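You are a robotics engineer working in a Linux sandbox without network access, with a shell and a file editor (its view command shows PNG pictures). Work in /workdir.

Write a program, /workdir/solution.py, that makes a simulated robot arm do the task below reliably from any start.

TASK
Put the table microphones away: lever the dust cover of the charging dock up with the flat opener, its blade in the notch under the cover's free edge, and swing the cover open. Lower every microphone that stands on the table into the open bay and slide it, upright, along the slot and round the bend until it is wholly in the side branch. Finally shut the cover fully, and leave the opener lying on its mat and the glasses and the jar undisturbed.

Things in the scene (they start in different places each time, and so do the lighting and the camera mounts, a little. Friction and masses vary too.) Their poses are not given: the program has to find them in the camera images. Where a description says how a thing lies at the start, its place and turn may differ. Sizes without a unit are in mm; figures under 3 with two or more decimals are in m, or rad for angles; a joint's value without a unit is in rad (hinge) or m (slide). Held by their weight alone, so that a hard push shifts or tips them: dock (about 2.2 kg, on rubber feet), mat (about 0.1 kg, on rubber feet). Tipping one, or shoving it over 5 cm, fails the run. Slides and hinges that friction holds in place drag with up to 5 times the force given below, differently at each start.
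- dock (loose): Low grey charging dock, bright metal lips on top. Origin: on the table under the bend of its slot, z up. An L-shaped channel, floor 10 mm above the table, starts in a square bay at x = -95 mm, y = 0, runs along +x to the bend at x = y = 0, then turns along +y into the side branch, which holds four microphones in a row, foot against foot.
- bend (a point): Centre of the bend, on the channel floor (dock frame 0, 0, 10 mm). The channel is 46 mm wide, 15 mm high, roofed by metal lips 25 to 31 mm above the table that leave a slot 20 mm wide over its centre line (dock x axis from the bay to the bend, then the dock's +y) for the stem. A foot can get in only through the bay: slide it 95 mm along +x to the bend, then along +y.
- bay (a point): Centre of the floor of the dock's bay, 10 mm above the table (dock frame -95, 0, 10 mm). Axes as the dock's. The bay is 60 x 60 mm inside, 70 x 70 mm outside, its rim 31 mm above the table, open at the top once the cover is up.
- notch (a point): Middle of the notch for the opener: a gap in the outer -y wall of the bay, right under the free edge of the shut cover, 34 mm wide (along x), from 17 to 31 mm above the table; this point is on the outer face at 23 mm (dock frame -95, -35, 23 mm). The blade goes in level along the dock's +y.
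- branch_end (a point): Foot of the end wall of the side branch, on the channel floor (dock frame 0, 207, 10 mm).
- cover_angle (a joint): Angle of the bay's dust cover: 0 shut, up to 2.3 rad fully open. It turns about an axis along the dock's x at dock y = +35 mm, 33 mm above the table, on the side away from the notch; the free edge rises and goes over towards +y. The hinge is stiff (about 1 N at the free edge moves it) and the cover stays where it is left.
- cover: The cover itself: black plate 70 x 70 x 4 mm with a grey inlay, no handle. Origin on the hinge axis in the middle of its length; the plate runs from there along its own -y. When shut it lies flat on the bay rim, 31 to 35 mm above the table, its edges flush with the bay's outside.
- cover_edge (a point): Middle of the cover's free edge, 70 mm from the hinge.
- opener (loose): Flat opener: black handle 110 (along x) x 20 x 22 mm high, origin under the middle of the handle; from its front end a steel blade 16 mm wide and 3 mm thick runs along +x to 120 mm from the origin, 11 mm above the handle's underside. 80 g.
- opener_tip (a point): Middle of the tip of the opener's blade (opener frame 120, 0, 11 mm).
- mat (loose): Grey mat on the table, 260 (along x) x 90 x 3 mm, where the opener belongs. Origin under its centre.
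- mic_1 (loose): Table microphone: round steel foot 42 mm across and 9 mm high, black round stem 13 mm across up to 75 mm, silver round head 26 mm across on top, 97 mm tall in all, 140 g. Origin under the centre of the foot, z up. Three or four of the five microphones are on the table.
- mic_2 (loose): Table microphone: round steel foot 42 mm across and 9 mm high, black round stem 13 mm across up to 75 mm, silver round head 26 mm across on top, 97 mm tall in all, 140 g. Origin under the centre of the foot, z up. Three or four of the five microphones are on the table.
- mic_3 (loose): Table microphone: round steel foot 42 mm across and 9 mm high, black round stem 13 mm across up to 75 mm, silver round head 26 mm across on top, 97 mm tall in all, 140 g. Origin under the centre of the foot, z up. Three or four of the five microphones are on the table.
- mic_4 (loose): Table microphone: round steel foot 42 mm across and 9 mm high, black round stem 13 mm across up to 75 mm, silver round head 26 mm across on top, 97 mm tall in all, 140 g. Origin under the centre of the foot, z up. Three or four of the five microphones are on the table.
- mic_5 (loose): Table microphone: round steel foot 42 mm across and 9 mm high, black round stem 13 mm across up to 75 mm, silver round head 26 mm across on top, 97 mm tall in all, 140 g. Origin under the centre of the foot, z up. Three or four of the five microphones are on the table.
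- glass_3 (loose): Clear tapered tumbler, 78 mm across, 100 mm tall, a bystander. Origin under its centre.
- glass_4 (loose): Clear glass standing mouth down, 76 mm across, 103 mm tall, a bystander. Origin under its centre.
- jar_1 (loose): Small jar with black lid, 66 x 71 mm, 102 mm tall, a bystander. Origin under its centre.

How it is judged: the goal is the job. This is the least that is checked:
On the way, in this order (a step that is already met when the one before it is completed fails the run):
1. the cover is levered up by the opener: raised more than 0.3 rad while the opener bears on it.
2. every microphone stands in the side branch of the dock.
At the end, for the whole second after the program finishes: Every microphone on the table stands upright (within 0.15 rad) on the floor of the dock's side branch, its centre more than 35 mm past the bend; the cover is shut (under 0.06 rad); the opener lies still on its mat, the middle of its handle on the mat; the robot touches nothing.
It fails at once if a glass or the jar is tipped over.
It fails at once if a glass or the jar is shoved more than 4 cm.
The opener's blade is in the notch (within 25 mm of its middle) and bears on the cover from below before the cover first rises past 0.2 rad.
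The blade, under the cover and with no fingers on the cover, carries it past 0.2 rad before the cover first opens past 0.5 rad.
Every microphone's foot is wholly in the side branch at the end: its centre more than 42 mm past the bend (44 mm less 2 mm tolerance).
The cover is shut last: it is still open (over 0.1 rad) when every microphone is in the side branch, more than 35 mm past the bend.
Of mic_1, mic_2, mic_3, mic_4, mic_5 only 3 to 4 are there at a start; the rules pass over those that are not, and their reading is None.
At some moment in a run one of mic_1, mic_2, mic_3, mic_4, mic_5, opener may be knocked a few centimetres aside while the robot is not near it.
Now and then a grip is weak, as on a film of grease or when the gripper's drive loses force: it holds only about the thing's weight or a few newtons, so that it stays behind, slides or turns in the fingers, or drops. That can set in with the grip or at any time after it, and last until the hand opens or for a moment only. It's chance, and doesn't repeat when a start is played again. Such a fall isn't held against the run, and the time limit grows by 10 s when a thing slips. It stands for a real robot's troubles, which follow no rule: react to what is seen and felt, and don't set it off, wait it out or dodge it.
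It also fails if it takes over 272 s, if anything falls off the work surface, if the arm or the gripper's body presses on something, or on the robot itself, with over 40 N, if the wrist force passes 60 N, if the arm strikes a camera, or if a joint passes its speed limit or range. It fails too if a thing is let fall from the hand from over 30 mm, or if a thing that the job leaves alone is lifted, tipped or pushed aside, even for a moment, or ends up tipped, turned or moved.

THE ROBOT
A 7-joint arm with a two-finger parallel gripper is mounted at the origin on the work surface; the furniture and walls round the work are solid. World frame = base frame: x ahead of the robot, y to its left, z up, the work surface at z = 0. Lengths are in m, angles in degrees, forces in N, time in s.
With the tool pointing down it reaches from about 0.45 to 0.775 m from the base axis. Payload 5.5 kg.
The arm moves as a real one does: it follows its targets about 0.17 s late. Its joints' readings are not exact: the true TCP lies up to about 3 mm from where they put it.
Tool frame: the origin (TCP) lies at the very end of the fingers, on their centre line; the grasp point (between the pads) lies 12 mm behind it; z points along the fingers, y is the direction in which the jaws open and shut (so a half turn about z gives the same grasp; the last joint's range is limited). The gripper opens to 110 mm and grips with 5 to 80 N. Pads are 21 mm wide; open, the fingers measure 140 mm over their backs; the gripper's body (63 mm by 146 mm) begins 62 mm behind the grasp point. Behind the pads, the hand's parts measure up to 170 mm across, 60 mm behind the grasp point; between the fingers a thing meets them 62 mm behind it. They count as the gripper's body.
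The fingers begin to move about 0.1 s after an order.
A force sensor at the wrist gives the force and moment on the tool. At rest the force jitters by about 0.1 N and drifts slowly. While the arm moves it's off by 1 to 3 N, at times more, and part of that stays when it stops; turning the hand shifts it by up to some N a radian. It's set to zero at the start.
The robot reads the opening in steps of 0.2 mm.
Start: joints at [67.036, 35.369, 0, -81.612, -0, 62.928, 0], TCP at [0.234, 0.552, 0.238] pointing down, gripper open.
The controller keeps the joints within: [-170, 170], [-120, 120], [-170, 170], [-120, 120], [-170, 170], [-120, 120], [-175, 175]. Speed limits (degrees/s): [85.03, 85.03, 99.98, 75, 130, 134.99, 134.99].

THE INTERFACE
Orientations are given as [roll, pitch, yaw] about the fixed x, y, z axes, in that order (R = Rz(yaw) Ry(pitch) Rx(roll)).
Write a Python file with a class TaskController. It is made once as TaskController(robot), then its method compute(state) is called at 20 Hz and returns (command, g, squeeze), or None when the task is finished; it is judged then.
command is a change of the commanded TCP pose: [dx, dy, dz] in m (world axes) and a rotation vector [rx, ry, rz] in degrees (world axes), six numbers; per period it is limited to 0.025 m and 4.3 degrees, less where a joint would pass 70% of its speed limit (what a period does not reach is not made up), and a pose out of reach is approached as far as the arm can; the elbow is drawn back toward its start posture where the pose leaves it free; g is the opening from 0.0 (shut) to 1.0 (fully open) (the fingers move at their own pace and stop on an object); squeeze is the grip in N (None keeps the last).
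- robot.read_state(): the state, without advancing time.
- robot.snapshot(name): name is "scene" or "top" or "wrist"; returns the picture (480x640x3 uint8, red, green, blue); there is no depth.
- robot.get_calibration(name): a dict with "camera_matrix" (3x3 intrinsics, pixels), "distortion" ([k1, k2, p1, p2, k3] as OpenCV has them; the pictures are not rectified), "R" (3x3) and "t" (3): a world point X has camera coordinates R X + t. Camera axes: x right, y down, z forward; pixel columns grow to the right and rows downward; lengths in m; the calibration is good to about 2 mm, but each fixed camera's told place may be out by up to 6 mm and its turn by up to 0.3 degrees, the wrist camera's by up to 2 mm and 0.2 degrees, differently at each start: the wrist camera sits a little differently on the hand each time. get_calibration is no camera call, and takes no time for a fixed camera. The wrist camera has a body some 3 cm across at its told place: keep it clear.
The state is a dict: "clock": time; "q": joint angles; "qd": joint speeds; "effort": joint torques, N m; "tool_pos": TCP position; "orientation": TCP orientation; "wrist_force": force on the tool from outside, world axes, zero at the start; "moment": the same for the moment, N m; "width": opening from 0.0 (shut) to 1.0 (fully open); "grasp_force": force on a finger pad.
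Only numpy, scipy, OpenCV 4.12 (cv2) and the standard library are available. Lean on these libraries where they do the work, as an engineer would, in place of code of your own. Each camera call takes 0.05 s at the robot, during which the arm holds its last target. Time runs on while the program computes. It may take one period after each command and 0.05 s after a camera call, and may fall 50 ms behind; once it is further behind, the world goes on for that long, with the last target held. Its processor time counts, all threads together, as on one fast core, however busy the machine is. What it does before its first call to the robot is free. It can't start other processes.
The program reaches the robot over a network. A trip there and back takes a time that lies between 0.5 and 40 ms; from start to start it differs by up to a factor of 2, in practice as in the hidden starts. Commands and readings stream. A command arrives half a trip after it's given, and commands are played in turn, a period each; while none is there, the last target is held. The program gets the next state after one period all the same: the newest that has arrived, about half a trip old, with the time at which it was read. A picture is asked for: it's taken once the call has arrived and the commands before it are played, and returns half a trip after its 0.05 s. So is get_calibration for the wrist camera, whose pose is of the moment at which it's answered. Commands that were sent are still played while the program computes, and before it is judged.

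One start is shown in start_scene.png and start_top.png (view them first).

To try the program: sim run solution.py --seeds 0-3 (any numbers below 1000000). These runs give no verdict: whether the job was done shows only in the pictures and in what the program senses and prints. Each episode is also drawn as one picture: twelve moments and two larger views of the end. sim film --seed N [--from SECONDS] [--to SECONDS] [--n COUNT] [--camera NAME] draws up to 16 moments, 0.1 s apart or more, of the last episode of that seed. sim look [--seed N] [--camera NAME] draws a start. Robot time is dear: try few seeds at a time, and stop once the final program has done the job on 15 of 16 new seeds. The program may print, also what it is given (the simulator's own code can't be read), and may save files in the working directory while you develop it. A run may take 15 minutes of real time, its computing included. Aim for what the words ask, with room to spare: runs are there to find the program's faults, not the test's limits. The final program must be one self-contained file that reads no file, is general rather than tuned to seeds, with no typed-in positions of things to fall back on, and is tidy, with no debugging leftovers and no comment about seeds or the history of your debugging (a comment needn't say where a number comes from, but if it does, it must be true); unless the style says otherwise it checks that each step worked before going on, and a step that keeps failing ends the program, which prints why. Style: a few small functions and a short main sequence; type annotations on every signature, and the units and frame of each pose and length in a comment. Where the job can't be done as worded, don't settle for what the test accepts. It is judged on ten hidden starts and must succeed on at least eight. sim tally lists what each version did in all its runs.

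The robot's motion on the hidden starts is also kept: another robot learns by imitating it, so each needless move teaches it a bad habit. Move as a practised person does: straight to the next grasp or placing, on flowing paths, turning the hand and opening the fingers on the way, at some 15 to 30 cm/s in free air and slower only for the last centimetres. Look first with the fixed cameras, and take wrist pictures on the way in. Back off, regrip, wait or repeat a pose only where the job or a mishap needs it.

View /workdir/start_scene.png

View /workdir/start_top.png

```bash
cd /workdir; ls -la; sim --help; sim run --help; sim look --help; sim film --help; nproc; python3 --version; python3 -c "import numpy,scipy,cv2;print(numpy.__version__,scipy.__version__,cv2.__version__)"; python3 -m pip list
```

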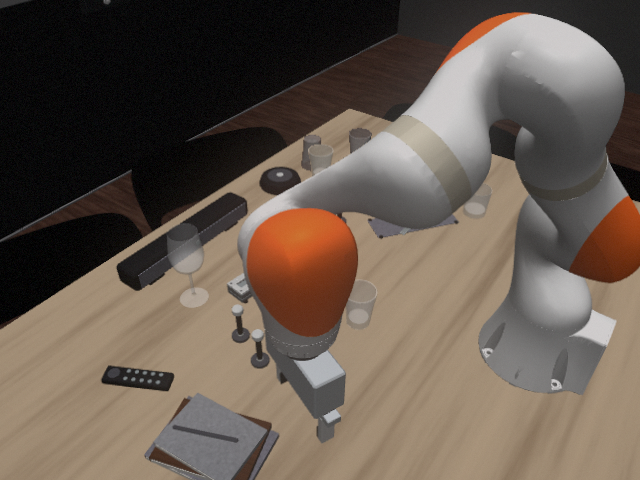

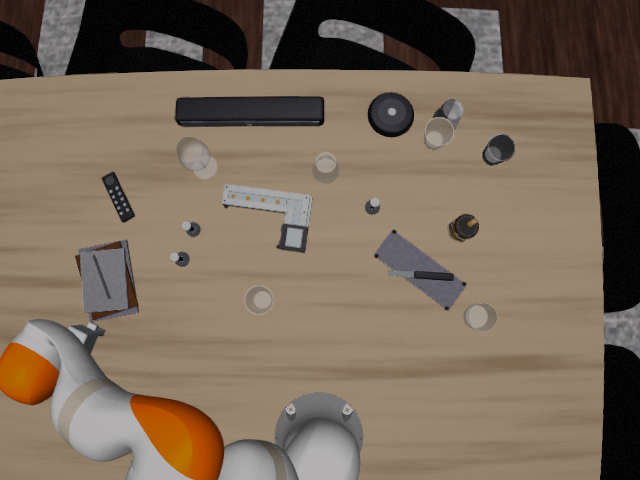

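```text
total 848
drwxr-xr-x  3 agent agent   4096 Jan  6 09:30 .
drwxr-xr-x 23 root  root    4096 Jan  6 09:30 ..
drwxr-xr-x  2 agent agent   4096 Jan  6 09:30 pics
-rw-r--r--  1 agent agent 453341 Jan  1  1970 start_scene.png
-rw-r--r--  1 agent agent 399076 Jan  1  1970 start_top.png
usage: sim [-h] {run,look,film,tally} ...

positional arguments:
  {run,look,film,tally}

options:
  -h, --help            show this help message and exit
usage: sim run [-h] [--seeds SEEDS] [--film] program

positional arguments:
  program

options:
  -h, --help     show this help message and exit
  --seeds SEEDS
  --film
usage: sim look [-h] [--seed SEED] [--camera CAMERA]

options:
  -h, --help       show this help message and exit
  --seed SEED
  --camera CAMERA
usage: sim film [-h] [--seed SEED] [--from START] [--to STOP] [--n N]
                [--camera CAMERA]

options:
  -h, --help       show this help message and exit
  --seed SEED
  --from START
  --to STOP
  --n N
  --camera CAMERA
4
Python 3.13.15
2.3.5 1.16.1 4.12.0
python3.13: No module named pip
```

```bash
cd /workdir; for s in 0 1 2 3 4 5; do sim look --seed $s --camera top; done; sim look --seed 0 --camera wrist; sim look --seed 0; ls -la pics; sim tally
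```

```text
picture: /workdir/pics/look_1.png
picture: /workdir/pics/look_2.png
picture: /workdir/pics/look_3.png
picture: /workdir/pics/look_4.png
picture: /workdir/pics/look_5.png
picture: /workdir/pics/look_6.png
picture: /workdir/pics/look_7.png
picture: /workdir/pics/look_8.png
total 3096
drwxr-xr-x 2 agent agent   4096 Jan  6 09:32 .
drwxr-xr-x 3 agent agent   4096 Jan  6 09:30 ..
-rw-r--r-- 1 agent agent 397679 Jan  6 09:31 look_1.png
-rw-r--r-- 1 agent agent 397872 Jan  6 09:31 look_2.png
-rw-r--r-- 1 agent agent 400636 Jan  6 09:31 look_3.png
-rw-r--r-- 1 agent agent 397268 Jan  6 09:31 look_4.png
-rw-r--r-- 1 agent agent 402891 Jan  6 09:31 look_5.png
-rw-r--r-- 1 agent agent 402226 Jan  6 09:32 look_6.png
-rw-r--r-- 1 agent agent 301725 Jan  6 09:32 look_7.png
-rw-r--r-- 1 agent agent 443527 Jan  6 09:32 look_8.png
no runs yet
```

```bash
cd /workdir; cat > m.py <<E
import cv2,numpy as np
I=[cv2.imread(f'pics/look_{i}.png') for i in range(1,7)]
I=[cv2.resize(i[60:400,100:560],None,fx=2,fy=2,interpolation=cv2.INTER_CUBIC) for i in I]
cv2.imwrite('m.png',np.vstack([np.hstack(I[i:i+2]) for i in (0,2,4)]))
E
python3 m.py
```

View /workdir/m.png

View /workdir/pics/look_7.png

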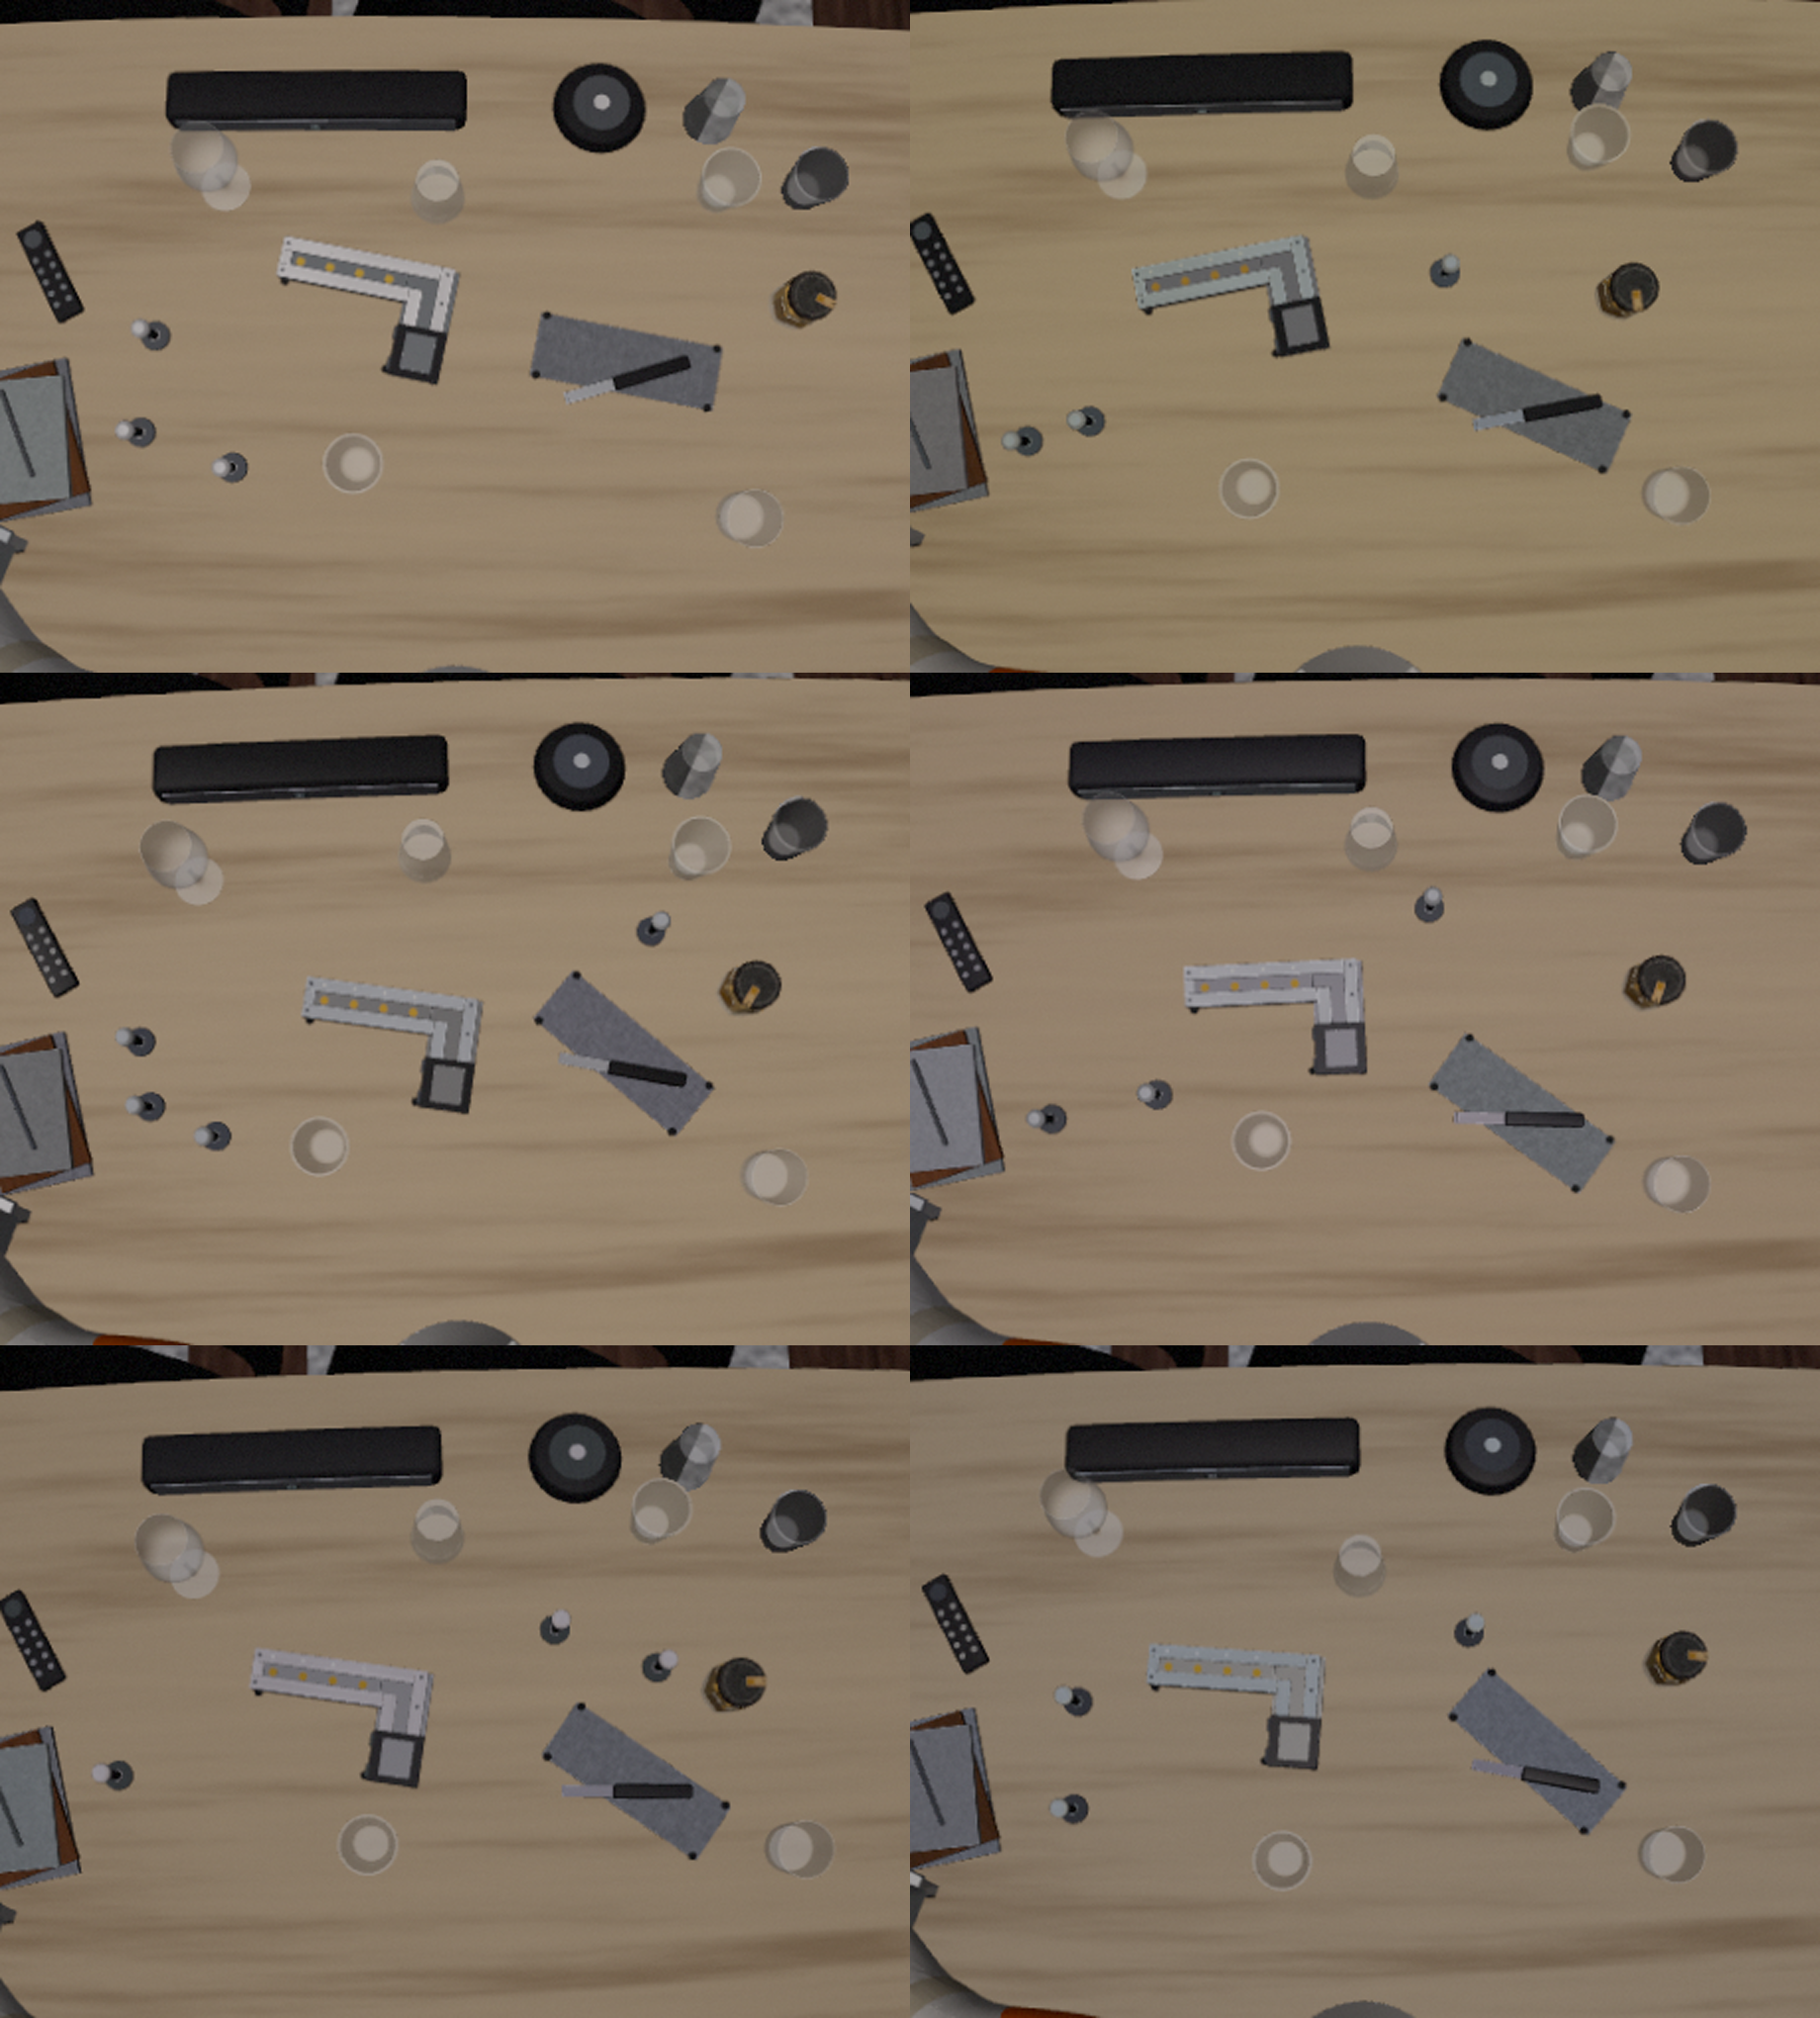

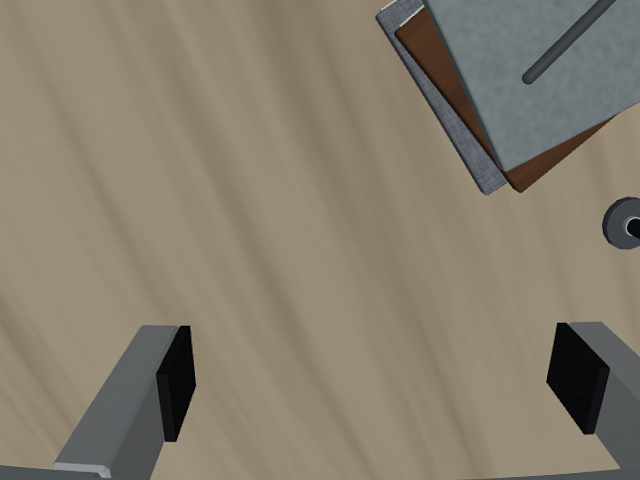

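```bash
cd /workdir; mkdir -p d; cat > probe.py <<E
import numpy as np, pickle, time, os
class TaskController:
    def __init__(s, robot):
        s.r=robot
        D={'state':robot.read_state()}
        for n in ('top','scene','wrist'):
            D[n]=robot.snapshot(n); D[n+'_cal']=robot.get_calibration(n)
        D['top2']=robot.snapshot('top')
        k=len([f for f in os.listdir('/workdir/d') if f.startswith('start')])
        pickle.dump(D,open(f'/workdir/d/start_{time.time_ns()}.pkl','wb'))
        print({k:v for k,v in D.items() if k.endswith('cal') or k=='state'}, robot.read_state()['clock'])
    def compute(s,state): return None
E
time sim run probe.py --seeds 0; ls d
```

```text
seed 0: ran (1.67 s)
  peaks (forces smoothed over 0.04 s; joint_speed as a share of its limit): {'wrist_N': 0.03, 'joint_speed': 0.0}
  printed:
    {'state': {'clock': 0.0, 'q': array([ 6.70359876e+01,  3.53686526e+01,  1.46453328e-04, -8.16120592e+01,
            7.28476991e-06,  6.29277568e+01,  1.34800788e-04]), 'qd': array([-0.04987983, -0.02335722, -0.02525579, -0.00513951,  0.00591012,
            0.12756893,  0.00681034]), 'effort': array([-5.03063749e-03, -6.02165265e+01, -5.64914129e-01,  2.46814447e+01,
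           -6.35618325e-01,  7.18038244e-03,  4.94993177e-03]), 'tool_pos': array([0.23410106, 0.55247583, 0.23751089]), 'orientation': array([ 1.79999909e+02,  9.15314646e-02, -1.12964031e+02]), 'wrist_force': array([0., 0., 0.]), 'moment': array([-0.00202214, -0.001308  , -0.00304162]), 'grasp_force': 0.0, 'width': 0.9995475113122171}, 'top_cal': {'camera_matrix': array([[582.46662203,   0.        , 323.68047782],
           [  0.        , 582.46662203, 229.98336865],
           [  0.        ,   0.        ,   1.        ]]), 'distortion': array([-0.19374444,  0.        ,  0.        ,  0.        ,  0.        ]), 'R': array([[ 0.00265608, -0.99999511,  0.00164896],
           [-0.993448  , -0.00282708, -0.11425008],
           [ 0.11425418, -0.0013347 , -0.99345065]]), 't': array([0.01872648, 0.57093711, 1.53301231])}, 'scene_cal': {'camera_matrix': array([[548.33752656,   0.        , 331.64700721],
           [  0.        , 548.33752656, 239.86654553],
           [  0.        ,   0.        ,   1.        ]]), 'distortion': array([-0.0741192,  0.       ,  0.       ,  0.       ,  0.       ]), 'R': array([[-0.84394239, -0.53605236, -0.02022624],
           [-0.324432  ,  0.54007602, -0.77657052],
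           [ 0.42720617, -0.64881875, -0.62970558]]), 't': array([0.44602365, 0.21544754, 1.23206803])}, 'wrist_cal': {'camera_matrix': array([[520.70560756,   0.        , 312.70202981],
           [  0.        , 520.70560756, 241.25044944],
           [  0.        ,   0.        ,   1.        ]]), 'distortion': array([-0.13055581,  0.        ,  0.        ,  0.        ,  0.        ]), 'R': array([[ 9.20925505e-01, -3.89737982e-01,  7.21222277e-04],
           [-3.70860408e-01, -8.75747065e-01,  3.09078690e-01],
           [-1.19828097e-01, -2.84905921e-01, -9.51036195e-01]]), 't': array([0.01701564, 0.53038933, 0.56710115])}} 0.35
1 run
start_1799227952575801034.pkl

real	0m8.145s
user	0m0.037s
sys	0m0.008s
```

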